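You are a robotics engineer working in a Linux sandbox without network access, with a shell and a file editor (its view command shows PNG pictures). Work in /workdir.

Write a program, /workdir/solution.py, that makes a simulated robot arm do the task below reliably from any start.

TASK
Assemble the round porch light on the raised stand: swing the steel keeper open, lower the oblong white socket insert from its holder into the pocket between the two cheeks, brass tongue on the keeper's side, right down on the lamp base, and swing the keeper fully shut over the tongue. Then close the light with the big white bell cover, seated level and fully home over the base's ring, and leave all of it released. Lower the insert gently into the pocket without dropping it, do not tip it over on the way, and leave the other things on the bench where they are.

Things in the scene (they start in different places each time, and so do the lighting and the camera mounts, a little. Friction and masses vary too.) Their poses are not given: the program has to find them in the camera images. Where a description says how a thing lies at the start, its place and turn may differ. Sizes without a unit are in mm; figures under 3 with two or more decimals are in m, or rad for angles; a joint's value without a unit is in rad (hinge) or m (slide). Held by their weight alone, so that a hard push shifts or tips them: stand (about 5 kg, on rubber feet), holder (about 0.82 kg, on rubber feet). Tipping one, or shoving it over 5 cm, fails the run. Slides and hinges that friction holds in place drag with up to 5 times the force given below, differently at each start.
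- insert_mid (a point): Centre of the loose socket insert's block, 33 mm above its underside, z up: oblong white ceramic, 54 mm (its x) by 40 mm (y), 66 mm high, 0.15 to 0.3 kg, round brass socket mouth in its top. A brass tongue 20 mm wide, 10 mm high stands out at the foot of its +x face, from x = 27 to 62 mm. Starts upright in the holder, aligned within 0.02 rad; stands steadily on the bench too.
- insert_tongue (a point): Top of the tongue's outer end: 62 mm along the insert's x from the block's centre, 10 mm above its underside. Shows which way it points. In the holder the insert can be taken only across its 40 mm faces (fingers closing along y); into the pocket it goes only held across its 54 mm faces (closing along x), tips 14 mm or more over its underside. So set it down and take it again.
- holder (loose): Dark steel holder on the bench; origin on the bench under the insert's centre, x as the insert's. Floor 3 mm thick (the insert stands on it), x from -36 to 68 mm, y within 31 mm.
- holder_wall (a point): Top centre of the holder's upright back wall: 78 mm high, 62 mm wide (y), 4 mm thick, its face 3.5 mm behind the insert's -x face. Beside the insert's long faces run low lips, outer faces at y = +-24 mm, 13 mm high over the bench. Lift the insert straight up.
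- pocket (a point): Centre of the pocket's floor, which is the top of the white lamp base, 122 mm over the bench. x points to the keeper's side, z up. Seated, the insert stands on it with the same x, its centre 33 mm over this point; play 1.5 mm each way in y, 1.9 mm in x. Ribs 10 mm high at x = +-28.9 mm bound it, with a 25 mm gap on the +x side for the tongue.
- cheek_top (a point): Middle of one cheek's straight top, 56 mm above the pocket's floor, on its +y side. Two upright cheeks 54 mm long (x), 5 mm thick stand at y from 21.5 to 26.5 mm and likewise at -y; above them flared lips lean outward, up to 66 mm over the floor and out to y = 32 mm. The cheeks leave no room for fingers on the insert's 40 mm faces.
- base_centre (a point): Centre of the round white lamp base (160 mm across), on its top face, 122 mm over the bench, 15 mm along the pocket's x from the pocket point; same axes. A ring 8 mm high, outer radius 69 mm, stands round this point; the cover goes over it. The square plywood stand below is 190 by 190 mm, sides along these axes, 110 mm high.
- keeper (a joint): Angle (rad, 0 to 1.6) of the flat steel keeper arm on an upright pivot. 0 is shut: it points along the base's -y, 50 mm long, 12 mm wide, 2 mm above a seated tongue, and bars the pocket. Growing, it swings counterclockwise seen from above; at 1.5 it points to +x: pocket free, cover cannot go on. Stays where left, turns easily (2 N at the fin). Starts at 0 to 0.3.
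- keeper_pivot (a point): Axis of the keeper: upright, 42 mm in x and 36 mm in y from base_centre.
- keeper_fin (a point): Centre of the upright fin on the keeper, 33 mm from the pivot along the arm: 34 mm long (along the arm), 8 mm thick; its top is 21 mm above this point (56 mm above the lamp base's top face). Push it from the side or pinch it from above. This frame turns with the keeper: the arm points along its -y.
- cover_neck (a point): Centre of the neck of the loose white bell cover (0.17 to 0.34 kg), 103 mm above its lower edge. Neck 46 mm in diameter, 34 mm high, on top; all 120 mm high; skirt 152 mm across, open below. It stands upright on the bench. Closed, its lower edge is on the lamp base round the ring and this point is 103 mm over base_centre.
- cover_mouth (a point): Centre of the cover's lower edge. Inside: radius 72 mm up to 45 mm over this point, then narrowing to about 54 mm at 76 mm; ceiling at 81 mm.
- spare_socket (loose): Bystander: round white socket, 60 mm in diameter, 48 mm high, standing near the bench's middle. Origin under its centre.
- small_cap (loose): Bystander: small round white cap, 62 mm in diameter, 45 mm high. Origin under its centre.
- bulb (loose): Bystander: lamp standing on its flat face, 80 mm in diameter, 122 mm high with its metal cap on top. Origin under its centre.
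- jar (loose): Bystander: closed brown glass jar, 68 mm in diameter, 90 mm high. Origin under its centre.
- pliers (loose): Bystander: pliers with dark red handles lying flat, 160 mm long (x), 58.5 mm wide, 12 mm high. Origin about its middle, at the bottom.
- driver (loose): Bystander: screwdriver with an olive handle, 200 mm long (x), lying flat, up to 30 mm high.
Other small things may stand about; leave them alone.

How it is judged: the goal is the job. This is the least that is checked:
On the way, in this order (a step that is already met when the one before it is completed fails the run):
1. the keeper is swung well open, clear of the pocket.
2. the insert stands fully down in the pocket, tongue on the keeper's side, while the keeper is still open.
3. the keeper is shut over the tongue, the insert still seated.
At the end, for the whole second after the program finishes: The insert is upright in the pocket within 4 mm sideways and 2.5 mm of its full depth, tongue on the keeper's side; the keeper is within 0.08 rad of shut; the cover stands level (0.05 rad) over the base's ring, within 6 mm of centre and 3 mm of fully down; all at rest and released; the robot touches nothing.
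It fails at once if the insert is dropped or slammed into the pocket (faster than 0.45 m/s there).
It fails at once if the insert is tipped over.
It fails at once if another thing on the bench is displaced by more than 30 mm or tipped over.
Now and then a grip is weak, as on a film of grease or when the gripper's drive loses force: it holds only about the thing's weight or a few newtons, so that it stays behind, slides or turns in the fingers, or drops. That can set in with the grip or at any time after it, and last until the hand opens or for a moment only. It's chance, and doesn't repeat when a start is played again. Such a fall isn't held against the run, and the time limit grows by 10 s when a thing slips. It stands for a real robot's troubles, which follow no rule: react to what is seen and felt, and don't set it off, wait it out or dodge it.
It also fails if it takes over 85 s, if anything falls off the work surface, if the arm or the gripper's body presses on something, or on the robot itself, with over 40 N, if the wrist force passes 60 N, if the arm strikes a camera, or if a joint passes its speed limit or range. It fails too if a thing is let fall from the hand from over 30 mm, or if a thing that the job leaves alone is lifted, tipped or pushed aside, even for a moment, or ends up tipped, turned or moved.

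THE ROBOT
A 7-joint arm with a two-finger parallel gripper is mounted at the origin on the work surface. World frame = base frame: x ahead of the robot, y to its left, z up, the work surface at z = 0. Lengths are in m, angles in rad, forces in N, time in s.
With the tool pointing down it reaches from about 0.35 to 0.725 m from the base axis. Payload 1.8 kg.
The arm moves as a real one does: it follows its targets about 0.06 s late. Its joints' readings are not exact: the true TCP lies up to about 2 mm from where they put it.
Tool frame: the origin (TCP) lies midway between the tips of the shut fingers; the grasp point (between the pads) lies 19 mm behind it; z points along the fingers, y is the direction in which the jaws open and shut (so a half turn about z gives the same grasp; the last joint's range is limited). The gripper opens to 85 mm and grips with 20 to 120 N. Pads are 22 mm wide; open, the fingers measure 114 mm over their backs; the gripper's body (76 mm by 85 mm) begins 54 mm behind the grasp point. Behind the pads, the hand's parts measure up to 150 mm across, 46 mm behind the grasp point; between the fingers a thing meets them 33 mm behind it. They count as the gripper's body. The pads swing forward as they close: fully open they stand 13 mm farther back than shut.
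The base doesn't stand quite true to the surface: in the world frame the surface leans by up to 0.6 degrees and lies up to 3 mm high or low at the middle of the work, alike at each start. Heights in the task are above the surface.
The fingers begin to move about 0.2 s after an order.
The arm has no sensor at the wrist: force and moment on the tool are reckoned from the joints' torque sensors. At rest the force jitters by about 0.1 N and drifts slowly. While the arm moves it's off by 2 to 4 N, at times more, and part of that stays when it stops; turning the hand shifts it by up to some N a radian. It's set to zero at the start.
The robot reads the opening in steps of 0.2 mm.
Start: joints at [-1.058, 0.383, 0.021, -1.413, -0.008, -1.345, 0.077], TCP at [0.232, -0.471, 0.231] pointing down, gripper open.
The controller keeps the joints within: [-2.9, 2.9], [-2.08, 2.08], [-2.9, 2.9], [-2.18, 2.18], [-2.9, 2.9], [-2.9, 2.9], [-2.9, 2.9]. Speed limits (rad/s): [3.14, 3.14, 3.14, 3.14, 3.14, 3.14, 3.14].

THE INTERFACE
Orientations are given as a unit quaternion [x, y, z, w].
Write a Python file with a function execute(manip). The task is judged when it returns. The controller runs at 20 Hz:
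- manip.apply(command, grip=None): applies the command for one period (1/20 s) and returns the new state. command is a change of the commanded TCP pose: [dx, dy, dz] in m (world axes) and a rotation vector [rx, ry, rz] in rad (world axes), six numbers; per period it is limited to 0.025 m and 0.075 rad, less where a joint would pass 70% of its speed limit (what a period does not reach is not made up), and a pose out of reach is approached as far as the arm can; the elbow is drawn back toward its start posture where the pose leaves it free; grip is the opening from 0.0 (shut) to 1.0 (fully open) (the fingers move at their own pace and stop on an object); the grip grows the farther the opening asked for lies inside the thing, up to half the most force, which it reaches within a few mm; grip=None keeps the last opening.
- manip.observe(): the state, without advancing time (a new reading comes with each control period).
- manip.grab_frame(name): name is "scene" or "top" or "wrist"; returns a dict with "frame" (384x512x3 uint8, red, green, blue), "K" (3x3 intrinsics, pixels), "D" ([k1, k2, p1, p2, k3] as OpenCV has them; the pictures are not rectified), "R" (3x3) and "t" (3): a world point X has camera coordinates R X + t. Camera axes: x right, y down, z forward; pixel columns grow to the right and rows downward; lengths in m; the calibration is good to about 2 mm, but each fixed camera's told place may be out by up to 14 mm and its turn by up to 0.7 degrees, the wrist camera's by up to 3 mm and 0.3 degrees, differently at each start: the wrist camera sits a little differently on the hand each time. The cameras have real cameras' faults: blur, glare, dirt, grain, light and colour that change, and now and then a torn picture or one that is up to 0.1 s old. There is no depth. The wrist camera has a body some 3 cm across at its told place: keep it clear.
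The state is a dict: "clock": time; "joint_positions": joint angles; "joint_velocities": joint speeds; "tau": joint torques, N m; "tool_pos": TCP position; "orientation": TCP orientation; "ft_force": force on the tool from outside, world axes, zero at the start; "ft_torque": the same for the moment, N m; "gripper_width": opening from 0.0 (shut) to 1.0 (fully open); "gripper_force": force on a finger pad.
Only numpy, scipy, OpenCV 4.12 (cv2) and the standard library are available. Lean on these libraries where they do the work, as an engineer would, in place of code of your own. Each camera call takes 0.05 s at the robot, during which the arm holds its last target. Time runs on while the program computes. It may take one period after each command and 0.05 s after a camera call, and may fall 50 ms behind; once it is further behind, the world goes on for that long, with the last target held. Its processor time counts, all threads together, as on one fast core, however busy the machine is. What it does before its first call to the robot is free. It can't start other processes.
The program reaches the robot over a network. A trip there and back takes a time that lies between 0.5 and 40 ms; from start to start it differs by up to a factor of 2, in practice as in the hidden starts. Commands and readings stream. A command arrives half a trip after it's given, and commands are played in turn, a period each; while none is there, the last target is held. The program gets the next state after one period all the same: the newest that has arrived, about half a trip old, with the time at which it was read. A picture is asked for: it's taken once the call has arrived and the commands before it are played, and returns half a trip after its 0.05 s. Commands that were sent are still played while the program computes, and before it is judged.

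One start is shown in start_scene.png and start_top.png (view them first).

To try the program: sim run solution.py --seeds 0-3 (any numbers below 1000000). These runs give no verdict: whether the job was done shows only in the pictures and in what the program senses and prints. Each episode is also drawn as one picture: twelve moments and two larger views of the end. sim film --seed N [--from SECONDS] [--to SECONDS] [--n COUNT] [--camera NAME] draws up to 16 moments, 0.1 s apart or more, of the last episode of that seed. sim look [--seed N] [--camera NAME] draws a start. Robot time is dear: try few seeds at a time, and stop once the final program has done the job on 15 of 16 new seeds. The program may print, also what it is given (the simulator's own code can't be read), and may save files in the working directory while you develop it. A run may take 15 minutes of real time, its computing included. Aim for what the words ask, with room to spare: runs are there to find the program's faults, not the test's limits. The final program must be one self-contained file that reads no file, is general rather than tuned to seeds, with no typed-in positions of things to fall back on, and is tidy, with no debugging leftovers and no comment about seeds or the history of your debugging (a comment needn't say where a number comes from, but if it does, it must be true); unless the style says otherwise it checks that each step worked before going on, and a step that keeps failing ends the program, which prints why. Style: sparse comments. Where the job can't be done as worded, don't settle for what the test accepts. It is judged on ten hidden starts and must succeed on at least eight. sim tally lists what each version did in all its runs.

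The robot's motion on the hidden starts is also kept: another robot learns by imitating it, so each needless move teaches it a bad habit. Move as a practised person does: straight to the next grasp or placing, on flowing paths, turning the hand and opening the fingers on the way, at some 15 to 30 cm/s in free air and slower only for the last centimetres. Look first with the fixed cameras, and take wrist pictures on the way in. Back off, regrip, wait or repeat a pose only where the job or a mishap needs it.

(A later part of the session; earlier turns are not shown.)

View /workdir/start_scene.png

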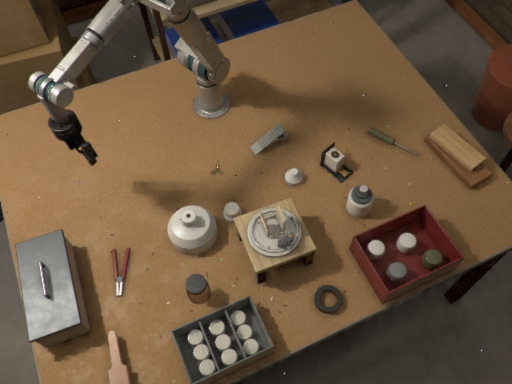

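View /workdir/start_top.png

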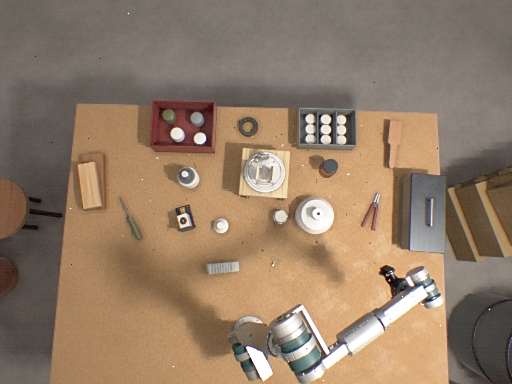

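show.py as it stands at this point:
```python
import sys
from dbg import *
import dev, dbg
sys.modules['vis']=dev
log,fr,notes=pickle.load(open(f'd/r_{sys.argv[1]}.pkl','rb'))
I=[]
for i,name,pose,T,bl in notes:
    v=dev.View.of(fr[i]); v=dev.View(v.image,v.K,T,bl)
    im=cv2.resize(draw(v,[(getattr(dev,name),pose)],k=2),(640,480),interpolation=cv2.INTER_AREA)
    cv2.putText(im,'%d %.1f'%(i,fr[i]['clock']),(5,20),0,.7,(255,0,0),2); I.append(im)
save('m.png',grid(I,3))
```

```bash
cd /workdir; python3 show.py 8048; python3 tr.py 8048 2.5 18
```

View /workdir/m.png

View /workdir/pics/film_14_0.png

```text
2.51 [ 631.9 -110.4  234.5] -1.71 e [-6.0 -0.6 -0.1] [-2  5 -5] F [ 3.0 -2.7 -0.4] w 30.0/30 0
2.56 [ 640.8 -102.3  234.7] -1.72 e [-5.3 -0.3 -0.2] [-2  5 -3] F [ 3.9 -1.6 -0.8] w 30.0/30 0
2.61 [648.1 -95.6 234.8] -1.73 e [-4.6  0.6 -0.4] [-1  7 -2] F [ 4.5 -2.1 -0.5] w 30.0/30 0
2.66 [653.5 -90.7 234.9] -1.74 e [-4.1  1.9 -0.7] [-1  8 -3] F [ 3.4 -1.2 -0.8] w 30.0/30 0
2.71 [656.9 -87.6 235.0] -1.74 e [-3.5  3.0 -0.9] [-1  9 -3] F [ 4.7 -1.4 -1.9] w 30.0/30 0
2.76 [658.6 -86.0 235.0] -1.75 e [-2.9  3.7 -0.8] [-1  9 -4] F [ 5.0 -1.2 -1.0] w 30.0/30 0
2.81 [659.2 -85.5 235.0] -1.75 e [-2.4  3.5 -0.6] [-1  8 -4] F [ 3.7 -1.8 -1.3] w 30.0/30 0
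2.86 [659.3 -85.4 235.0] -1.75 e [-2.0  2.3 -0.1] [-1  4 -4] F [ 3.0 -1.8 -0.8] w 30.0/30 0
2.97 [659.4 -85.4 234.8] -1.75 e [-1.5 -1.2  0.7] [-3 -1 -3] F [ 4.4 -1.3 -0.2] w 30.0/30 0
3.02 [659.6 -85.4 233.8] -1.74 e [-1.2 -1.8  0.9] [-3  0 -3] F [ 4.2 -1.4 -1.1] w 30.0/30 0
3.07 [660.1 -85.4 231.4] -1.73 e [-1.4 -3.3  1.2] [-3 -4 -3] F [ 5.9 -2.1 -1.3] w 30.0/30 0
3.12 [660.9 -85.5 227.0] -1.72 e [-1.6 -3.2  2.3] [-5 -1 -4] F [ 4.1 -1.4 -1.0] w 30.0/30 0
3.17 [662.2 -85.6 220.8] -1.70 e [-0.6 -4.2  3.9] [-7 -4  0] F [ 4.5 -1.6  0.1] w 30.0/26 0
3.22 [663.6 -85.7 213.6] -1.67 e [ 0.3 -4.5  4.6] [-10  -6   2] F [ 3.5 -2.2  1.1] w 30.0/26 0
3.27 [665.0 -85.8 206.4] -1.64 e [ 0.4 -2.7  4.3] [-11  -4   1] F [ 2.8 -2.2  0.5] w 30.0/26 0
3.32 [666.2 -85.9 200.4] -1.62 e [ 0.5  0.4  3.6] [-10   0   0] F [ 2.6 -0.7 -0.3] w 30.0/26 0
3.37 [667.0 -85.9 195.5] -1.61 e [ 0.8  1.7  3.0] [-6 -2  0] F [ 2.6 -3.1 -1.5] w 26.4/26 0
3.42 [667.4 -85.9 191.2] -1.60 e [ 1.5  3.3  2.3] [-2 -1  2] F [ 2.6 -1.4 -1.6] w 26.0/26 0
3.47 [667.6 -85.9 186.7] -1.60 e [ 2.0  4.9  1.8] [ 3  0  3] F [ 1.9  0.9  0.6] w 26.0/26 0
3.52 [667.7 -85.9 181.5] -1.60 e [ 1.5  5.2  1.4] [ 6  2  2] F [ 2.4  0.3 -0.9] w 26.0/26 0
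3.57 [667.7 -85.8 175.8] -1.60 e [ 1.0  2.7  1.5] [ 7 -3  2] F [ 2.3 -1.7 -0.2] w 26.0/26 0
3.62 [667.8 -85.8 170.2] -1.60 e [ 0.3  0.5  1.5] [ 6 -3  1] F [ 2.6 -2.7 -1.9] w 26.0/22 0
3.67 [667.8 -85.7 165.6] -1.60 e [-0.5 -1.4  1.0] [ 4 -3 -1] F [ 2.0 -0.7 -0.2] w 26.0/22 0
3.72 [667.9 -85.7 162.4] -1.60 e [-1.1 -2.7  0.3] [ 1 -2 -2] F [ 2.9 -1.3 -2.5] w 26.0/22 0
3.77 [667.9 -85.7 160.6] -1.60 e [-1.5 -4.3 -0.4] [-2 -2 -3] F [ 2.7 -2.0 -0.9] w 26.0/22 0
3.82 [668.0 -85.7 159.8] -1.60 e [-1.7 -5.8 -0.9] [-4 -3 -3] F [ 3.7 -2.4 -0.9] w 22.6/22 0
3.87 [668.4 -85.7 159.7] -1.59 e [-1.6 -6.6 -1.0] [-5 -6 -3] F [ 1.8 -2.7 -0.6] w 21.9/22 0
3.92 [669.4 -85.7 159.7] -1.56 e [-1.7 -4.0 -1.5] [-6 -3 -3] F [ 2.3 -0.2 -0.7] w 21.9/22 0
3.97 [671.0 -85.6 159.7] -1.52 e [-2.5 -1.1 -2.5] [-8  0 -6] F [ 2.0 -1.0 -1.8] w 21.9/22 0
4.02 [673.2 -85.4 159.8] -1.47 e [-3.7  1.6 -2.8] [-11   1 -11] F [ 1.8  1.0 -1.1] w 21.9/22 0
4.07 [675.7 -85.0 159.8] -1.41 e [-3.2  3.8 -2.4] [-12   0 -11] F [ 1.6 -0.7 -0.6] w 21.9/22 0
4.12 [678.2 -84.5 159.8] -1.35 e [-3.4  5.1 -1.9] [-12  -2 -15] F [-1.5 -3.0 -2.2] w 21.9/22 2
4.17 [680.7 -83.7 159.8] -1.29 e [-3.8  4.8 -2.1] [-15   1 -17] F [-3.3  0.0 -1.3] w 21.9/22 2
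4.22 [683.2 -82.8 159.9] -1.22 e [-3.6  4.4 -2.1] [-18   8 -16] F [-1.7  0.7 -0.4] w 21.9/22 2
4.27 [685.5 -81.7 159.9] -1.16 e [-3.3  4.2 -1.9] [-21  14 -14] F [-3.8  1.4 -2.1] w 21.9/22 2
4.32 [687.8 -80.4 159.9] -1.10 e [-2.9  4.0 -1.9] [-20  15 -14] F [-5.5  2.5 -2.5] w 21.9/22 2
4.37 [690.0 -79.0 160.0] -1.04 e [-2.4  4.1 -1.9] [-17  14 -14] F [-5.9  0.7 -3.3] w 21.9/22 2
4.42 [692.1 -77.4 160.0] -0.97 e [-1.9  4.2 -1.9] [-15  14 -15] F [-5.3  1.7 -3.8] w 21.9/22 2
4.47 [694.0 -75.7 160.0] -0.91 e [-1.6  4.3 -1.8] [-14  15 -15] F [-5.4  0.6 -2.8] w 21.9/22 2
4.52 [695.9 -73.8 160.1] -0.85 e [-1.4  4.0 -1.7] [-14  17 -13] F [-7.3  0.7 -2.9] w 21.9/22 2
4.57 [697.6 -71.9 160.1] -0.79 e [-1.1  2.9 -1.1] [-14  17 -13] F [-6.7  0.8 -3.0] w 21.9/22 2
4.62 [699.2 -69.8 160.1] -0.72 e [-0.6  1.2 -0.3] [-14  15 -12] F [-8.8  0.7 -2.1] w 21.9/22 2
4.67 [700.6 -67.5 160.2] -0.66 e [-0.5 -0.9  0.2] [-16  13 -13] F [-8.0  1.7 -2.8] w 21.9/22 1
4.72 [701.8 -65.2 160.2] -0.60 e [-0.2 -4.4  0.8] [-19   9 -16] F [-6.9  0.3 -0.8] w 21.9/22 1
4.77 [702.9 -62.9 160.2] -0.54 e [ 0.1 -8.5  1.5] [-22   5 -20] F [-7.6 -1.2 -1.2] w 21.9/22 1
4.82 [703.8 -60.6 160.3] -0.48 e [ -0.3 -10.5   1.4] [-28   8 -16] F [-7.4 -0.2 -1.0] w 21.9/22 1
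4.87 [704.4 -58.6 160.3] -0.43 e [  0.7 -14.2   1.8] [-29   1 -25] F [-6.8 -3.3 -1.7] w 21.9/22 1
4.92 [704.7 -57.3 160.3] -0.40 e [  0.6 -14.9   1.6] [-28   0 -30] F [-6.4 -2.0 -1.4] w 21.9/22 1
4.97 [704.9 -56.5 160.3] -0.38 e [  0.9 -15.1   1.7] [-26  -2 -34] F [-8.1 -3.9 -3.0] w 21.9/22 2
5.02 [705.0 -56.1 160.3] -0.37 e [  1.5 -14.6   1.8] [-22  -5 -38] F [-7.0 -4.6 -4.5] w 21.9/22 2
5.07 [705.0 -56.1 160.3] -0.37 e [  3.0 -12.7   1.9] [ -5  -9 -39] F [-5.9 -6.6 -4.7] w 21.9/22 2
5.12 [705.0 -56.1 160.3] -0.37 e [ 6.1 -8.5  1.6] [ -2 -16 -33] F [-3.5 -5.9 -1.3] w 21.9/22 2
5.17 [705.0 -56.1 160.3] -0.37 e [ 6.5 -5.3  1.3] [  3 -19 -33] F [-4.1 -7.8  2.1] w 21.9/22 2
5.22 [705.0 -56.1 160.3] -0.37 e [ 5.2 -0.7  0.4] [  4 -14 -24] F [-3.5 -5.2  1.7] w 21.9/22 2
5.27 [704.7 -56.7 160.3] -0.37 e [ 4.0  0.4  0.2] [  5 -14 -24] F [-2.7 -6.4  0.6] w 21.9/22 2
5.32 [704.0 -58.5 160.7] -0.37 e [ 2.4  1.6 -0.1] [  4 -11 -19] F [-3.1 -5.2 -1.7] w 21.9/22 2
5.37 [703.1 -60.9 162.4] -0.37 e [ 1.4  4.1 -0.5] [  5  -8 -15] F [-3.9 -4.8 -0.2] w 21.9/22 2
5.42 [702.6 -62.3 166.5] -0.37 e [ 0.6  7.3 -1.8] [ 5 -3 -7] F [-5.3 -5.1 -3.3] w 21.9/22 2
5.47 [702.5 -62.6 173.3] -0.37 e [-1.6  9.6 -4.4] [ 4  6 -1] F [-5.9 -2.9 -3.2] w 21.9/22 1
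5.52 [702.5 -62.6 181.9] -0.37 e [-4.2 11.0 -6.9] [  5  15   1] F [-5.8 -4.8 -5.0] w 21.9/22 2
5.57 [702.5 -62.6 190.3] -0.37 e [-6.1 11.8 -7.8] [  5  24   6] F [-8.6 -3.2 -3.8] w 21.9/22 1
5.62 [702.5 -62.6 196.7] -0.37 e [-4.0 14.0 -6.7] [  4  23  22] F [-7.1 -0.8 -0.9] w 21.9/22 0
5.67 [702.5 -62.6 200.4] -0.37 e [-1.4 14.6 -3.5] [ 11  16  25] F [-4.0 -1.8  0.9] w 21.9/22 0
5.78 [702.3 -62.4 201.9] -0.37 e [  2.0  14.7   2.3] [ 15   5  26] F [-6.5 -0.5 -0.8] w 21.9/68 0
5.83 [701.7 -61.3 202.2] -0.37 e [  1.9  15.8   1.3] [ 15   9  33] F [-6.4  2.5 -1.4] w 21.9/68 0
5.88 [700.3 -58.6 202.2] -0.36 e [ 2.4  9.7  1.6] [ 13   4  22] F [-5.8 -0.9  0.1] w 21.9/68 0
5.93 [697.6 -53.7 202.2] -0.36 e [ 2.9  0.4  0.8] [  5   0  12] F [-4.7 -1.1 -0.9] w 21.9/68 0
5.98 [693.6 -46.3 202.2] -0.36 e [ 2.4 -8.5 -0.6] [-6  1 10] F [-5.1  1.3  0.0] w 26.6/68 0
6.03 [688.4 -36.7 202.2] -0.35 e [ -0.0 -22.0  -0.8] [-18  -1 -16] F [-5.5 -2.9 -1.6] w 34.1/68 0
6.08 [682.3 -25.5 202.2] -0.34 e [  0.9 -27.5   0.2] [-23  -6 -22] F [-6.1 -3.7 -1.9] w 41.3/68 0
6.13 [675.7 -13.4 202.2] -0.33 e [  2.6 -21.5  -0.0] [-22  -3  -3] F [-5.7 -3.3 -1.1] w 48.8/68 0
6.18 [669.0  -1.1 202.2] -0.32 e [  2.4 -14.7  -0.4] [-14   3   7] F [-6.0 -1.1 -1.6] w 56.2/68 0
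6.23 [ 662.3   11.2  202.2] -0.31 e [ 3.0 -9.6 -0.2] [-6  4 11] F [-6.7 -0.6 -0.9] w 63.5/68 0
6.28 [ 655.7   23.5  202.2] -0.30 e [ 3.6 -6.1  0.1] [  0   1  11] F [-5.9 -0.8 -0.7] w 67.7/68 0
6.33 [ 649.0   35.8  202.2] -0.29 e [ 3.0 -3.5  0.2] [  1   5  17] F [-6.0  0.8 -1.3] w 67.9/68 0
6.38 [ 642.3   48.1  202.2] -0.28 e [ 3.2 -6.6  0.5] [ 1  1  8] F [-6.8 -2.3  0.3] w 67.9/68 0
6.43 [ 635.6   60.4  202.2] -0.27 e [ 3.2 -7.7  0.7] [-1  1  9] F [-5.7 -1.2 -1.0] w 67.9/68 0
6.48 [ 628.9   72.7  202.2] -0.26 e [ 3.2 -8.5  0.6] [-4  2  9] F [-6.6 -1.6 -0.1] w 67.9/68 0
6.53 [ 622.2   85.0  202.2] -0.26 e [ 3.4 -9.7  0.5] [-5  1  8] F [-6.8 -2.0 -1.0] w 67.9/68 0
6.58 [ 615.5   97.3  202.2] -0.25 e [  3.4 -10.2   0.4] [-7  1  8] F [-7.1 -0.6 -0.7] w 67.9/68 0
6.63 [ 608.9  109.6  202.2] -0.24 e [  3.4 -10.6   0.4] [-7  1  7] F [-6.5 -1.2 -0.8] w 67.9/68 0
6.68 [ 602.2  121.9  202.2] -0.23 e [  3.3 -10.1   0.3] [-7  1  8] F [-6.5 -1.1 -1.2] w 67.9/68 0
6.73 [ 595.5  134.2  202.2] -0.22 e [ 3.3 -9.4  0.3] [-6  1  8] F [-6.8 -2.5 -1.0] w 67.9/68 0
6.78 [ 588.8  146.5  202.2] -0.21 e [ 3.2 -8.7  0.3] [-5  1  9] F [-8.0 -2.5 -0.2] w 67.9/68 0
6.83 [ 582.1  158.8  202.0] -0.20 e [ 3.1 -8.2  0.2] [-4  1  8] F [-6.6 -1.8 -2.1] w 67.9/68 0
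6.88 [ 575.4  171.1  200.8] -0.19 e [ 3.1 -7.7  0.3] [-4  1  8] F [-5.3 -1.6  0.3] w 67.9/68 0
6.93 [ 568.7  183.4  197.7] -0.18 e [ 3.1 -7.2  0.6] [-3  0  8] F [-6.9 -1.6 -0.2] w 67.9/68 0
6.98 [ 562.1  195.7  192.0] -0.17 e [ 3.2 -6.8  1.4] [-2 -1  8] F [-7.7 -1.5 -0.9] w 67.9/68 0
7.03 [ 555.5  207.8  183.8] -0.16 e [ 3.2 -6.4  2.2] [-2 -1  8] F [-6.6 -2.0 -0.1] w 67.9/68 0
7.08 [ 549.2  219.4  173.8] -0.15 e [ 3.0 -5.8  3.0] [-2 -2  8] F [-7.2 -1.6 -0.0] w 67.9/68 0
7.13 [ 543.7  229.6  163.0] -0.15 e [ 2.3 -4.2  4.0] [-1 -1 11] F [-7.0 -1.1 -0.9] w 67.9/68 0
7.18 [ 539.2  237.7  152.4] -0.14 e [ 1.2 -2.6  5.9] [ 0 -1 13] F [-7.3 -0.2 -0.4] w 67.9/68 0
7.23 [ 536.0  243.6  143.2] -0.14 e [ 0.5 -1.6  6.2] [  1   0  14] F [-6.9  0.1 -1.6] w 67.9/68 0
7.28 [ 534.1  247.1  136.3] -0.13 e [-0.5 -0.5  5.7] [  1   1  15] F [-7.7 -1.6 -1.4] w 67.9/68 0
7.33 [ 533.2  248.7  132.2] -0.13 e [-1.2  0.4  4.8] [  2   2  14] F [-8.7 -1.1 -1.9] w 67.9/68 0
7.38 [ 532.9  249.3  130.4] -0.13 e [-1.3  0.4  3.7] [  2   1  13] F [-7.0 -1.3 -1.5] w 67.9/68 0
7.43 [ 532.9  249.4  130.0] -0.13 e [-0.6 -0.7  2.6] [ 3 -1  9] F [-7.0 -2.6 -1.8] w 67.9/68 0
7.54 [ 532.7  249.2  129.7] -0.13 e [ 1.2 -3.8  1.3] [-1 -4  5] F [-6.6 -0.3 -0.4] w 67.9/68 0
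7.59 [ 532.0  248.5  128.2] -0.12 e [ 1.9 -4.8  0.9] [-2 -5  3] F [-6.7 -0.5 -0.8] w 67.9/68 0
7.64 [ 531.2  247.7  124.8] -0.12 e [ 3.1 -5.4  0.7] [-4 -7  2] F [-5.9 -0.7 -0.6] w 67.9/68 0
7.69 [ 530.4  247.0  119.2] -0.11 e [ 3.2 -5.7  0.9] [-8 -7  1] F [-6.9 -1.3  0.1] w 67.9/68 0
7.74 [ 530.1  246.7  111.7] -0.11 e [ 2.7 -6.0  1.3] [-9 -6 -2] F [-7.1 -1.3  0.5] w 67.9/68 0
7.79 [ 530.1  246.7  103.0] -0.11 e [ 1.2 -5.6  1.6] [-8 -4 -4] F [-7.4 -1.8 -0.1] w 67.9/68 0
7.84 [ 530.1  246.7   94.0] -0.11 e [-0.7 -4.3  1.7] [-6  0 -5] F [-7.6 -2.2  0.1] w 67.9/68 0
7.89 [ 530.1  246.7   85.0] -0.11 e [-1.6 -1.8  1.5] [-1  1 -4] F [-7.0 -2.1 -1.1] w 67.9/68 0
7.94 [ 530.1  246.7   76.0] -0.11 e [-2.5  2.1  1.3] [ 3  3 -1] F [-8.8 -2.9 -0.2] w 67.9/68 0
7.99 [ 530.1  246.7   67.0] -0.11 e [-2.9  5.5  1.0] [ 7  2  2] F [-8.0 -1.9 -1.0] w 67.9/68 0
8.04 [ 530.1  246.7   58.0] -0.11 e [-3.0  8.2  1.0] [ 10   1   6] F [-6.9 -0.0 -0.1] w 67.9/68 0
8.09 [ 530.1  246.7   49.1] -0.11 e [-2.5  7.5  0.7] [ 9  1  6] F [-8.1 -0.5 -0.2] w 67.9/68 0
8.14 [ 530.1  246.7   40.6] -0.11 e [-0.8  4.3  0.9] [ 8 -1  3] F [-8.0 -1.1 -0.2] w 67.9/68 0
8.19 [ 530.1  246.7   33.5] -0.11 e [ 0.3  1.2  0.7] [ 5 -1  2] F [-7.2 -2.4 -0.9] w 67.9/68 0
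8.24 [ 530.1  246.7   28.3] -0.11 e [ 1.0 -1.8  0.2] [ 0  0  2] F [-8.2 -2.5 -1.2] w 67.9/68 0
8.29 [ 530.1  246.7   25.3] -0.11 e [ 2.0 -5.1 -0.4] [-1 -1 -3] F [-7.5 -3.5 -0.5] w 67.9/30 0
8.34 [ 530.1  246.7   24.1] -0.11 e [ 2.1 -6.0 -0.9] [-4 -1 -3] F [-7.7 -3.2 -0.2] w 67.9/30 0
8.39 [ 530.1  246.7   23.8] -0.11 e [ 1.5 -5.4 -1.3] [-3 -1 -5] F [-8.1 -2.5 -1.0] w 67.9/30 0
8.44 [ 530.1  246.7   23.8] -0.11 e [ 0.2 -2.4 -1.5] [ 0  0 -3] F [-7.5 -2.6 -0.6] w 67.9/30 0
8.49 [ 530.1  246.7   23.8] -0.11 e [-1.6  2.4 -1.8] [ 3  2  4] F [-7.8 -0.8 -1.0] w 63.5/30 0
8.54 [ 530.1  246.7   23.8] -0.11 e [-2.4  4.8 -1.8] [ 10   0   2] F [-7.5 -1.3 -0.9] w 56.2/30 0
8.59 [ 530.1  246.7   23.8] -0.11 e [-3.4  5.7 -1.7] [ 8  2  3] F [-7.9 -1.9 -1.3] w 48.8/30 0
8.64 [ 530.1  246.7   23.8] -0.11 e [-3.5  1.6 -1.8] [ 2  4 -6] F [-11.0  -4.0   2.8] w 41.3/30 1
8.69 [ 530.1  246.7   23.8] -0.11 e [-2.3  0.5 -1.8] [ 0  4 -1] F [-8.5 -1.7  8.4] w 39.2/30 63
8.74 [ 530.1  246.7   24.2] -0.11 e [-1.3 -0.9 -1.7] [ 5  2 -2] F [-7.2 -1.9  1.0] w 39.2/30 62
8.79 [ 530.1  246.7   26.0] -0.11 e [-1.3 -0.8 -2.1] [ 3  3 -1] F [-7.3 -1.7 -2.5] w 39.2/30 62
8.84 [ 530.1  246.7   30.1] -0.11 e [-1.7 -0.4 -3.3] [ 2  5 -1] F [-7.7 -1.2 -3.3] w 39.2/30 61
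8.89 [ 530.1  246.7   37.0] -0.11 e [-2.0 -0.0 -5.6] [ 1  8 -2] F [-7.9 -1.3 -4.7] w 39.2/30 61
8.94 [ 530.1  246.7   46.2] -0.11 e [-2.1  0.6 -7.3] [ 0  9 -2] F [-9.8 -2.2 -4.5] w 39.2/30 61
8.99 [ 530.1  246.7   56.8] -0.11 e [-1.3  0.7 -7.4] [ 2  8 -3] F [-7.7 -1.7 -2.9] w 39.2/30 61
9.04 [ 530.1  246.7   67.8] -0.11 e [-0.0  1.0 -7.2] [ 3  5 -2] F [-7.8 -1.6 -3.7] w 39.2/30 61
9.09 [ 530.1  246.7   78.8] -0.11 e [ 1.1  1.6 -7.0] [ 2  2  1] F [-7.5 -1.1 -3.1] w 39.2/30 61
9.14 [ 530.1  246.7   89.8] -0.11 e [ 2.0  1.6 -6.5] [ 3 -1  2] F [-6.1 -1.7 -3.1] w 39.2/30 61
9.19 [ 530.1  246.7  100.8] -0.11 e [ 1.7  1.3 -6.3] [ 2 -1  2] F [-7.4 -4.2 -2.3] w 39.2/30 61
9.24 [ 530.1  246.7  111.8] -0.11 e [ 1.3  0.9 -6.2] [ 2 -1  2] F [-7.5 -1.5 -2.5] w 39.2/30 61
9.29 [ 530.1  246.7  122.8] -0.11 e [ 0.8  0.6 -6.1] [ 1  0  2] F [-5.8 -2.6 -4.2] w 39.2/30 61
9.34 [ 530.3  246.5  133.7] -0.11 e [ 0.5  0.3 -6.0] [ 1  0  1] F [-5.7 -1.6 -3.2] w 39.2/30 61
9.39 [ 531.0  245.5  144.1] -0.11 e [ 0.2  0.3 -5.9] [ 1  0  1] F [-8.8 -1.6 -3.0] w 39.2/30 61
9.44 [ 532.9  243.0  152.9] -0.12 e [-0.5  1.1 -5.6] [ 3  0  1] F [-8.2 -0.9 -2.2] w 39.2/30 61
9.49 [ 536.2  238.6  159.4] -0.12 e [-2.1  3.2 -4.8] [ 8  1  0] F [-7.6 -1.4 -2.7] w 39.2/30 61
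9.54 [ 541.3  231.8  163.1] -0.13 e [-5.0  8.0 -4.0] [ 10   7   7] F [-9.6 -0.7 -1.7] w 39.2/30 61
9.59 [ 547.9  223.1  164.7] -0.15 e [-6.3 10.7 -3.1] [ 12   8  10] F [-8.6  0.8 -2.9] w 39.2/30 61
9.64 [ 555.5  212.9  165.0] -0.16 e [-5.4  9.7 -0.2] [ 13   3   7] F [-8.1 -1.7 -1.0] w 39.2/30 61
9.69 [ 563.8  201.9  165.0] -0.18 e [-3.0  6.2  2.3] [14 -5  1] F [-6.9 -2.0 -2.3] w 39.2/30 61
9.74 [ 572.2  190.8  165.0] -0.20 e [-1.6  3.7  2.9] [11 -9 -1] F [-7.3 -1.3 -2.4] w 39.2/30 61
9.79 [ 580.7  179.6  165.0] -0.22 e [-1.5  2.9  2.4] [ 6 -6  2] F [-7.7 -0.2 -2.7] w 39.2/30 61
9.84 [ 589.0  168.5  165.0] -0.24 e [-1.3  1.4  1.6] [ 4 -6  1] F [-7.3 -1.1 -2.0] w 39.2/30 61
9.89 [ 596.9  158.0  164.8] -0.25 e [-0.8 -0.2  1.1] [ 2 -7 -1] F [-7.8 -2.3 -1.5] w 39.2/30 61
9.94 [ 604.0  148.6  163.8] -0.27 e [-0.4 -1.4  0.8] [ 2 -8 -3] F [-6.0 -1.7 -3.1] w 39.2/30 61
9.99 [ 609.7  141.0  160.9] -0.28 e [ 0.1 -1.8  0.8] [ 0 -9 -2] F [-7.9 -1.3 -2.7] w 39.2/30 61
10.04 [ 613.8  135.6  155.4] -0.29 e [ 1.4 -2.8  1.3] [ -1 -12  -2] F [-6.1 -1.0 -1.1] w 39.2/30 61
10.09 [ 616.3  132.3  147.5] -0.29 e [ 1.9 -4.2  2.1] [ -3 -12  -3] F [-5.6 -1.2 -0.0] w 39.2/30 61
10.14 [ 617.5  130.6  137.6] -0.30 e [ 2.0 -4.7  3.1] [-7 -9 -2] F [-6.2 -1.7 -2.1] w 39.2/30 61
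10.19 [ 617.9  130.1  126.8] -0.30 e [ 3.2 -5.0  4.7] [ -6 -11  -2] F [-6.7 -2.3 -1.2] w 39.2/30 61
10.24 [ 618.0  130.0  115.8] -0.30 e [ 4.2 -3.3  5.2] [ -5 -12   1] F [-6.0 -0.6 -1.2] w 39.2/30 61
10.29 [ 618.0  130.0  104.8] -0.30 e [ 3.7  0.3  4.7] [-5 -9  9] F [-5.8  1.0 -2.5] w 39.2/30 61
10.34 [ 618.0  130.0   93.8] -0.30 e [ 2.0  1.9  4.3] [-3 -5  8] F [-7.8 -0.9 -3.0] w 39.2/30 61
10.39 [ 618.0  130.0   82.8] -0.30 e [ 0.8  2.4  4.3] [ 1 -5  4] F [-6.7 -0.2 -3.9] w 39.2/30 61
10.44 [ 618.0  130.0   71.8] -0.30 e [-0.6  3.9  4.3] [ 3 -2  4] F [-7.2  0.3 -2.5] w 39.2/30 61
10.49 [ 618.0  130.0   60.8] -0.30 e [-1.6  5.1  4.0] [ 1  1  7] F [-7.3  0.1 -2.9] w 39.2/30 61
10.54 [ 618.0  130.0   50.2] -0.30 e [-1.6  3.3  4.0] [ 2  1  3] F [-6.7 -0.9 -2.2] w 39.2/30 61
10.59 [ 618.0  130.0   40.7] -0.30 e [-0.9  1.3  4.0] [ 2 -1  1] F [-5.9 -0.9 -2.4] w 39.2/30 61
10.64 [ 618.0  130.0   32.9] -0.30 e [-0.7  0.5  3.5] [-1  1  2] F [-5.6 -2.2 -3.1] w 39.2/30 61
10.69 [ 618.0  130.0   27.5] -0.30 e [-0.6 -0.7  2.7] [-2  2  2] F [-6.3  0.4 -3.9] w 39.2/30 61
10.74 [ 618.0  130.0   24.4] -0.30 e [-0.2 -2.3  1.8] [-3  1  0] F [-6.5 -0.1 -4.0] w 39.2/30 61
10.79 [ 618.0  130.0   22.8] -0.30 e [ 0.1 -3.8  0.9] [-2  0 -3] F [-6.7 -2.1 -3.0] w 39.2/30 61
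10.84 [ 618.0  130.0   21.5] -0.30 e [ 0.1 -3.4  0.5] [-3  0 -1] F [-6.6 -0.3 -1.7] w 39.2/30 61
10.89 [ 618.0  130.0   20.3] -0.30 e [ 0.2 -2.9  0.5] [-3 -1 -1] F [-6.7 -0.6 -2.1] w 39.2/30 61
10.94 [ 618.0  130.0   19.0] -0.30 e [ 0.4 -2.3  0.6] [-3 -2 -1] F [-6.6 -0.7 -3.6] w 39.2/30 61
10.99 [ 618.0  130.0   17.8] -0.30 e [ 0.2 -1.4  0.5] [-3 -1 -1] F [-5.6 -0.7 -3.6] w 39.2/30 61
11.04 [ 618.0  130.0   16.5] -0.30 e [ 0.2 -0.9  1.2] [-1 -2 -2] F [-7.1 -1.6  1.2] w 39.2/30 62
11.09 [ 618.0  130.0   15.3] -0.30 e [ 0.3 -0.9  2.4] [ 0 -3 -3] F [-9.3 -2.0  6.8] w 39.2/30 62
11.14 [ 618.3  129.1   19.0] -0.30 e [ 0.4 -0.9  3.6] [ 0 -3 -3] F [-10.2  -2.5   9.5] w 39.2/30 63
11.19 [ 618.3  129.1   19.0] -0.30 e [-0.0 -0.0 -0.0] [ 0 -3 -3] F [-8.9 -1.9  8.5] w 39.2/85 63
11.24 [ 618.3  129.1   19.0] -0.30 e [-0.0 -0.0 -0.0] [-1 -3 -3] F [-8.2 -1.8  7.9] w 39.2/85 63
11.29 [ 618.3  129.1   19.0] -0.30 e [-0.0 -0.0 -0.0] [ 0 -3 -3] F [-8.3 -1.8  7.7] w 39.2/85 63
11.34 [ 618.3  129.1   19.0] -0.30 e [-0.0 -0.0 -0.0] [ 0 -3 -3] F [-8.3 -1.6  7.6] w 39.2/85 63
11.39 [ 618.3  129.1   19.0] -0.30 e [-0.2  0.0 -1.3] [ 0 -3 -3] F [-6.3 -1.6 -1.7] w 43.9/85 0
11.44 [ 618.3  129.1   19.4] -0.30 e [-0.5  1.1 -1.1] [-3 -1  1] F [-7.0 -0.1 -1.4] w 51.1/85 0
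11.49 [ 618.3  129.1   21.1] -0.30 e [ 0.1 -0.5 -1.2] [ 3 -5 -6] F [-6.5 -2.3 -1.0] w 58.4/85 0
11.54 [ 618.3  129.1   25.1] -0.30 e [-1.3  1.9 -3.4] [-2  2  1] F [-4.7  1.2 -1.1] w 65.6/85 0
11.59 [ 618.3  129.1   31.6] -0.30 e [-4.1  0.1 -5.6] [ 1  8 -8] F [-6.6 -0.9 -1.4] w 72.6/85 0
11.64 [ 618.3  129.1   39.6] -0.31 e [-5.4  0.5 -6.4] [ 1 12 -8] F [-8.4 -0.8 -1.3] w 79.2/85 0
11.69 [ 618.3  129.1   47.1] -0.33 e [-3.3  0.6 -5.7] [ 3  9 -7] F [-6.6 -1.3 -0.3] w 84.6/85 0
11.74 [ 618.3  129.1   52.6] -0.37 e [-0.5  0.6 -4.3] [ 7  3 -5] F [-6.7 -2.2 -0.0] w 85.0/85 0
11.79 [ 618.3  129.1   55.6] -0.42 e [ 2.3  1.0 -3.0] [ 9 -2  1] F [-4.4  0.4 -0.8] w 85.0/85 0
11.84 [ 618.3  129.1   56.8] -0.48 e [ 3.1 -0.2 -1.7] [14 -3  0] F [-5.5 -2.0 -0.2] w 85.0/85 0
11.89 [ 618.3  129.1   57.0] -0.55 e [ 2.6 -0.9 -1.1] [15 -2  1] F [-4.0 -0.2 -0.4] w 85.0/85 0
11.94 [ 618.3  129.1   57.0] -0.61 e [ 1.8 -2.1 -0.8] [14 -1  0] F [-4.7 -0.2 -1.4] w 85.0/85 0
11.99 [ 618.3  129.1   57.0] -0.67 e [ 1.0 -2.9  0.1] [13 -2 -2] F [-4.1 -0.4 -1.6] w 85.0/85 0
12.04 [ 618.3  129.1   57.0] -0.73 e [ 0.3 -1.9  1.1] [11 -1  0] F [-4.5  0.7 -1.1] w 85.0/85 0
12.09 [ 618.3  129.1   57.0] -0.80 e [ 0.0 -0.6  2.2] [ 9 -1  2] F [-3.4  0.5 -0.3] w 85.0/85 0
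12.14 [ 618.3  129.1   57.0] -0.86 e [ 0.2  0.3  2.9] [ 8 -3  3] F [-2.5 -0.4 -0.9] w 85.0/85 0
12.19 [ 618.3  129.1   57.0] -0.92 e [ 0.1  1.5  2.9] [ 8 -2  4] F [-1.7  0.4 -1.2] w 85.0/85 0
12.24 [ 618.3  129.1   57.0] -0.98 e [-0.3  2.5  2.3] [ 7 -2  4] F [-2.6  1.2  0.4] w 85.0/85 0
12.29 [ 618.3  129.1   57.0] -1.05 e [-0.8  3.2  1.7] [ 8 -2  3] F [-1.3  1.1 -0.8] w 85.0/85 0
12.34 [ 618.3  129.1   57.0] -1.11 e [-1.1  4.3  1.2] [ 8  2  4] F [-1.8  1.6  0.4] w 85.0/85 0
12.39 [ 618.3  129.1   57.0] -1.17 e [-0.7  2.8  0.7] [ 9  0  3] F [-1.5  0.2 -2.0] w 85.0/85 0
12.44 [ 618.3  129.1   57.0] -1.23 e [-0.2  1.1  0.6] [ 8 -1  4] F [ 0.3  1.7 -0.8] w 85.0/85 0
12.49 [ 618.3  129.1   57.0] -1.30 e [ 0.3 -0.3  0.4] [ 7 -1  4] F [ 1.7  0.7 -0.2] w 85.0/85 0
12.54 [ 618.3  129.1   57.0] -1.36 e [ 0.5 -1.5  0.3] [ 6  0  4] F [ 0.6 -0.0 -0.2] w 85.0/85 0
12.59 [ 618.3  129.1   57.0] -1.42 e [ 0.7 -2.8  0.2] [ 4  0  4] F [ 1.0  0.7 -0.7] w 85.0/85 0
12.64 [ 618.3  129.1   57.0] -1.48 e [ 0.9 -4.0  0.2] [ 2 -1  4] F [ 1.7  0.0 -0.5] w 85.0/85 0
12.69 [ 618.3  129.1   57.0] -1.55 e [ 0.9 -4.2  0.2] [ 3 -3  4] F [ 2.1 -0.4 -0.5] w 85.0/85 0
12.74 [ 618.3  129.1   57.0] -1.61 e [ 0.4 -2.1  0.1] [ 2  0  3] F [ 2.9  0.1 -0.3] w 85.0/85 0
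12.79 [ 618.3  129.1   57.0] -1.67 e [ 0.1 -0.4 -0.0] [ 3  1  3] F [ 3.4 -1.2 -1.9] w 85.0/85 0
12.84 [ 618.3  129.1   57.0] -1.73 e [-0.2  1.1 -0.1] [ 5  1  3] F [ 2.7 -1.9 -0.6] w 85.0/85 0
12.89 [ 618.3  129.1   57.0] -1.79 e [-0.5  2.5 -0.1] [ 7  1  3] F [ 3.6 -2.5 -0.7] w 85.0/85 0
12.94 [ 618.3  129.1   57.0] -1.83 e [-0.8  4.0 -0.1] [ 9  1  3] F [ 3.8 -3.0 -0.6] w 85.0/85 0
12.99 [ 618.3  129.1   57.0] -1.85 e [-1.0  5.3 -0.3] [ 6  6  1] F [ 3.6 -1.5 -1.2] w 85.0/85 0
13.04 [ 618.3  129.1   57.0] -1.86 e [-0.7  3.1 -0.2] [ 4  2  2] F [ 4.9 -3.0 -0.9] w 85.0/85 0
13.09 [ 618.3  129.1   57.0] -1.87 e [-0.2  1.7 -0.0] [-1  1  3] F [ 4.4 -2.0 -0.1] w 85.0/85 0
13.14 [ 618.3  129.1   57.0] -1.87 e [-0.1  0.5 -0.4] [-4  1  2] F [ 4.1 -3.2 -0.9] w 85.0/85 0
13.25 [ 618.5  129.0   56.6] -1.87 e [ 0.7 -2.8 -0.7] [-7 -1  2] F [ 3.2 -3.2 -1.8] w 85.0/85 0
13.30 [ 619.1  128.7   55.2] -1.87 e [ 0.9 -4.0 -0.7] [-6 -2  2] F [ 3.7 -4.3 -0.9] w 85.0/85 0
13.35 [ 619.9  128.3   51.8] -1.87 e [ 0.5 -4.1  0.1] [-7 -1  1] F [ 2.8 -3.0  0.3] w 85.0/85 0
13.40 [ 620.5  128.0   46.2] -1.87 e [ 0.2 -4.3  1.5] [-6 -3  0] F [ 1.8 -2.3  0.3] w 85.0/85 0
13.45 [ 620.7  127.9   39.0] -1.87 e [ 1.9 -3.7  3.1] [-4 -2  4] F [ 3.5 -2.7  1.2] w 85.0/85 0
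13.50 [ 620.7  127.9   31.9] -1.87 e [ 4.2 -1.0  3.7] [-3  3  9] F [ 6.4 -1.4  1.3] w 85.0/85 0
13.55 [ 620.7  127.9   26.4] -1.87 e [ 2.4  1.1  2.6] [-2  4  4] F [ 4.3 -2.7 -1.5] w 85.0/85 0
13.60 [ 620.7  127.9   23.1] -1.87 e [ 0.3  2.5  0.9] [ 0  3  0] F [ 4.4 -2.8 -1.1] w 85.0/44 0
13.65 [ 620.7  127.9   21.7] -1.87 e [-1.5  3.0 -0.4] [ 3  0 -2] F [ 3.3 -3.7 -2.8] w 85.0/44 0
13.70 [ 620.7  127.9   21.3] -1.87 e [-2.7  3.8 -1.1] [ 6 -1 -4] F [ 4.2 -2.9 -1.3] w 85.0/44 0
13.75 [ 620.7  127.9   21.3] -1.87 e [-3.2  4.7 -1.5] [ 5  1 -6] F [ 5.4 -1.4 -0.9] w 85.0/44 0
13.80 [ 620.7  127.9   21.3] -1.87 e [-2.6  2.5 -2.0] [ 7 -3 -4] F [ 5.0 -2.7 -0.0] w 80.5/44 0
13.85 [ 620.7  127.9   21.3] -1.87 e [-1.9  0.7 -2.4] [ 5 -4 -3] F [ 3.7 -2.2  0.9] w 73.9/44 0
13.90 [ 620.7  127.9   21.3] -1.87 e [-1.4 -0.2 -3.2] [ 2 -2 -3] F [ 2.8 -0.8 -0.2] w 67.1/44 0
13.95 [ 620.7  127.9   21.3] -1.87 e [-1.1 -1.8 -3.7] [ 0 -3 -2] F [ 2.0 -2.1 -0.2] w 60.1/44 0
14.00 [ 620.7  127.9   21.3] -1.87 e [-1.1 -2.8 -3.6] [-1 -3 -4] F [ 0.7 -0.6  4.8] w 53.2/44 64
14.05 [ 620.7  127.9   21.7] -1.87 e [-0.4 -3.6 -3.0] [ 2 -6  0] F [ 5.1 -2.8 -3.2] w 53.2/44 65
14.10 [ 620.7  127.9   23.5] -1.87 e [-1.3 -2.1 -3.8] [-2 -3 -3] F [ 4.5 -3.0 -3.0] w 53.2/44 65
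14.15 [ 620.7  127.9   27.6] -1.87 e [-2.3 -0.4 -4.0] [ 0 -2 -6] F [ 4.6 -2.3 -3.7] w 53.2/44 65
14.20 [ 620.7  127.9   34.5] -1.87 e [-4.3  1.4 -5.0] [ -1  -1 -11] F [ 3.2 -2.4 -5.1] w 53.2/44 65
14.25 [ 620.7  127.9   43.7] -1.87 e [-5.9  2.0 -5.6] [  2  -5 -15] F [ 5.1 -1.8 -4.8] w 53.2/44 65
14.30 [ 620.7  127.9   54.3] -1.87 e [-5.3  3.0 -5.4] [  5  -6 -14] F [ 3.1 -3.0 -3.4] w 53.2/44 65
14.35 [ 620.7  127.9   65.3] -1.87 e [-3.1  4.6 -5.0] [ 7 -3 -9] F [ 5.1 -1.0 -3.3] w 53.2/44 65
14.40 [ 620.7  127.9   76.3] -1.87 e [-0.4  5.2 -4.7] [ 6  3 -5] F [ 5.3 -2.9 -2.4] w 53.2/44 65
14.45 [ 620.7  127.9   87.3] -1.87 e [ 1.2  2.9 -4.2] [ 7  0 -1] F [ 4.0 -2.5 -2.5] w 53.2/44 65
14.50 [ 620.7  127.9   98.3] -1.87 e [ 1.7  0.6 -3.9] [ 5 -1  0] F [ 3.8 -1.6 -1.6] w 53.2/44 65
14.55 [ 620.7  127.9  109.3] -1.87 e [ 1.7 -1.2 -3.9] [ 2  0  0] F [ 3.6 -3.1 -3.3] w 53.2/44 65
14.60 [ 620.7  127.9  120.3] -1.87 e [ 1.6 -3.1 -3.8] [-1  0  0] F [ 4.8 -3.2 -3.0] w 53.2/44 65
14.65 [ 620.7  127.6  131.3] -1.87 e [ 1.7 -5.2 -3.6] [-2 -4  2] F [ 5.0 -2.8 -4.2] w 53.2/44 65
14.70 [ 620.6  126.4  142.3] -1.87 e [ 1.3 -4.6 -3.4] [-2 -4  2] F [ 4.0 -3.9 -2.8] w 53.2/44 65
14.75 [ 620.3  123.3  153.3] -1.87 e [ 0.6 -0.9 -3.6] [-2  2 -1] F [ 4.5 -2.5 -3.9] w 53.2/44 65
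14.80 [ 619.8  117.7  164.3] -1.87 e [-0.3  3.2 -3.8] [ 2  2 -1] F [ 4.4 -3.0 -2.4] w 53.2/44 65
14.85 [ 619.0  109.4  175.3] -1.87 e [-1.2  9.8 -4.0] [ 5 10 -5] F [ 4.7 -0.4 -3.5] w 53.2/44 65
14.90 [ 618.1   98.5  186.3] -1.87 e [-1.9 14.0 -4.4] [ 6 16 -9] F [ 3.0  1.0 -3.5] w 53.2/44 65
14.95 [ 616.9   85.8  197.1] -1.87 e [-1.0 12.0 -4.2] [ 9  9 -5] F [ 3.6 -0.6 -2.5] w 53.2/44 65
15.00 [ 615.7   72.1  206.8] -1.87 e [ 0.1  8.6 -3.5] [ 8  2 -1] F [ 4.1 -2.2 -3.7] w 53.2/44 65
15.05 [ 614.5   58.1  214.5] -1.87 e [ 0.7  6.2 -2.6] [ 5 -1  2] F [ 4.2 -4.2 -0.6] w 53.2/44 65
15.10 [ 613.2   44.2  219.7] -1.87 e [ 1.0  5.7 -1.7] [ 2  2  2] F [ 3.7 -1.7 -1.7] w 53.2/44 65
15.15 [ 612.0   30.3  222.3] -1.87 e [ 1.2  4.6 -0.7] [ 0  2  3] F [ 3.8 -2.9 -2.0] w 53.2/44 65
15.20 [ 610.7   16.3  223.2] -1.87 e [ 1.4  3.4  0.6] [-1  0  3] F [ 4.2 -3.8 -1.5] w 53.2/44 65
15.25 [ 609.5    2.4  223.4] -1.87 e [ 1.8  3.2  2.4] [-2  3  3] F [ 4.3 -2.4 -2.2] w 53.2/44 65
15.30 [608.3 -11.6 223.3] -1.87 e [ 2.3  2.3  3.2] [-1  1  5] F [ 4.1 -3.8 -2.0] w 53.2/44 65
15.35 [607.0 -25.3 223.3] -1.87 e [ 2.3  2.4  2.8] [-1  2  5] F [ 4.3 -3.1 -3.5] w 53.2/44 65
15.40 [605.9 -38.0 223.1] -1.87 e [ 2.1  2.9  2.0] [-1  3  4] F [ 3.9 -2.4 -3.4] w 53.2/44 65
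15.45 [604.9 -49.0 222.7] -1.87 e [ 2.0  2.3  1.4] [ 0  2  4] F [ 4.3 -1.2 -2.4] w 53.2/44 65
15.50 [604.2 -57.5 222.3] -1.87 e [ 1.8  0.4  1.0] [ 0 -2  4] F [ 4.2 -3.7 -2.9] w 53.2/44 65
15.55 [603.7 -63.2 221.9] -1.87 e [ 1.6 -1.8  0.9] [-2 -4  5] F [ 3.7 -4.5 -3.4] w 53.2/44 65
15.60 [603.4 -66.3 221.5] -1.87 e [ 1.4 -3.3  0.7] [-4 -5  5] F [ 4.1 -4.2 -2.4] w 53.2/44 65
15.65 [603.3 -67.7 221.3] -1.87 e [ 1.4 -3.0  0.2] [-4 -2  5] F [ 5.6 -3.6 -3.7] w 53.2/44 65
15.70 [603.2 -68.0 221.3] -1.87 e [ 1.4 -1.4 -0.3] [-3  2  3] F [ 5.4 -1.9 -2.1] w 53.2/44 65
15.75 [603.2 -68.0 221.2] -1.87 e [ 1.4  0.7 -0.7] [-1  5  2] F [ 4.8 -2.5 -2.9] w 53.2/44 65
15.80 [603.2 -68.0 221.2] -1.87 e [ 1.3  2.4 -0.8] [ 1  7  2] F [ 3.8 -1.7 -3.9] w 53.2/44 65
15.85 [603.2 -68.0 221.2] -1.87 e [ 1.1  2.9 -0.6] [ 4  4  2] F [ 2.5 -2.8 -2.6] w 53.2/44 65
15.97 [603.2 -68.2 221.1] -1.87 e [ 1.1  5.3 -0.3] [ 6  7  2] F [ 4.6 -0.8 -2.5] w 53.2/44 65
16.02 [603.1 -68.7 220.2] -1.87 e [ 0.9  4.3 -0.4] [ 5  5  2] F [ 4.2 -1.6 -2.5] w 53.2/44 65
16.07 [603.0 -69.3 218.4] -1.87 e [ 0.6  1.6 -0.1] [ 2  2  3] F [ 4.2 -1.6 -2.3] w 53.2/44 65
16.12 [603.0 -69.5 215.2] -1.86 e [ 0.2 -1.9  0.5] [ 0 -3  4] F [ 3.4 -2.7 -1.9] w 53.2/44 65
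16.17 [603.0 -69.5 211.1] -1.86 e [-0.3 -4.5  1.3] [-4 -2  4] F [ 4.9 -2.5 -2.7] w 53.2/44 65
16.22 [603.0 -69.5 206.2] -1.86 e [-0.8 -6.7  2.2] [-9 -1  5] F [ 3.7 -2.0 -1.6] w 53.2/44 65
16.27 [603.0 -69.5 201.2] -1.86 e [-1.4 -8.9  3.8] [ -7 -10   7] F [ 3.9 -4.7 -1.2] w 53.2/44 65
16.32 [603.0 -69.5 196.2] -1.86 e [-1.4 -5.6  4.3] [-9 -1  5] F [ 3.0 -2.8 -0.8] w 53.2/44 65
16.37 [603.0 -69.5 191.2] -1.86 e [-1.3 -2.1  3.6] [-7  1  2] F [ 3.0 -3.0 -3.0] w 53.2/44 65
16.42 [603.0 -69.5 186.2] -1.86 e [-0.5  1.0  3.3] [-3  2  1] F [ 1.9 -1.8 16.9] w 53.2/44 68
16.47 [602.5 -68.4 194.6] -1.86 e [ 0.3  1.1  8.5] [ 6 -5  6] F [ 1.8 -3.0 17.2] w 53.2/44 66
```

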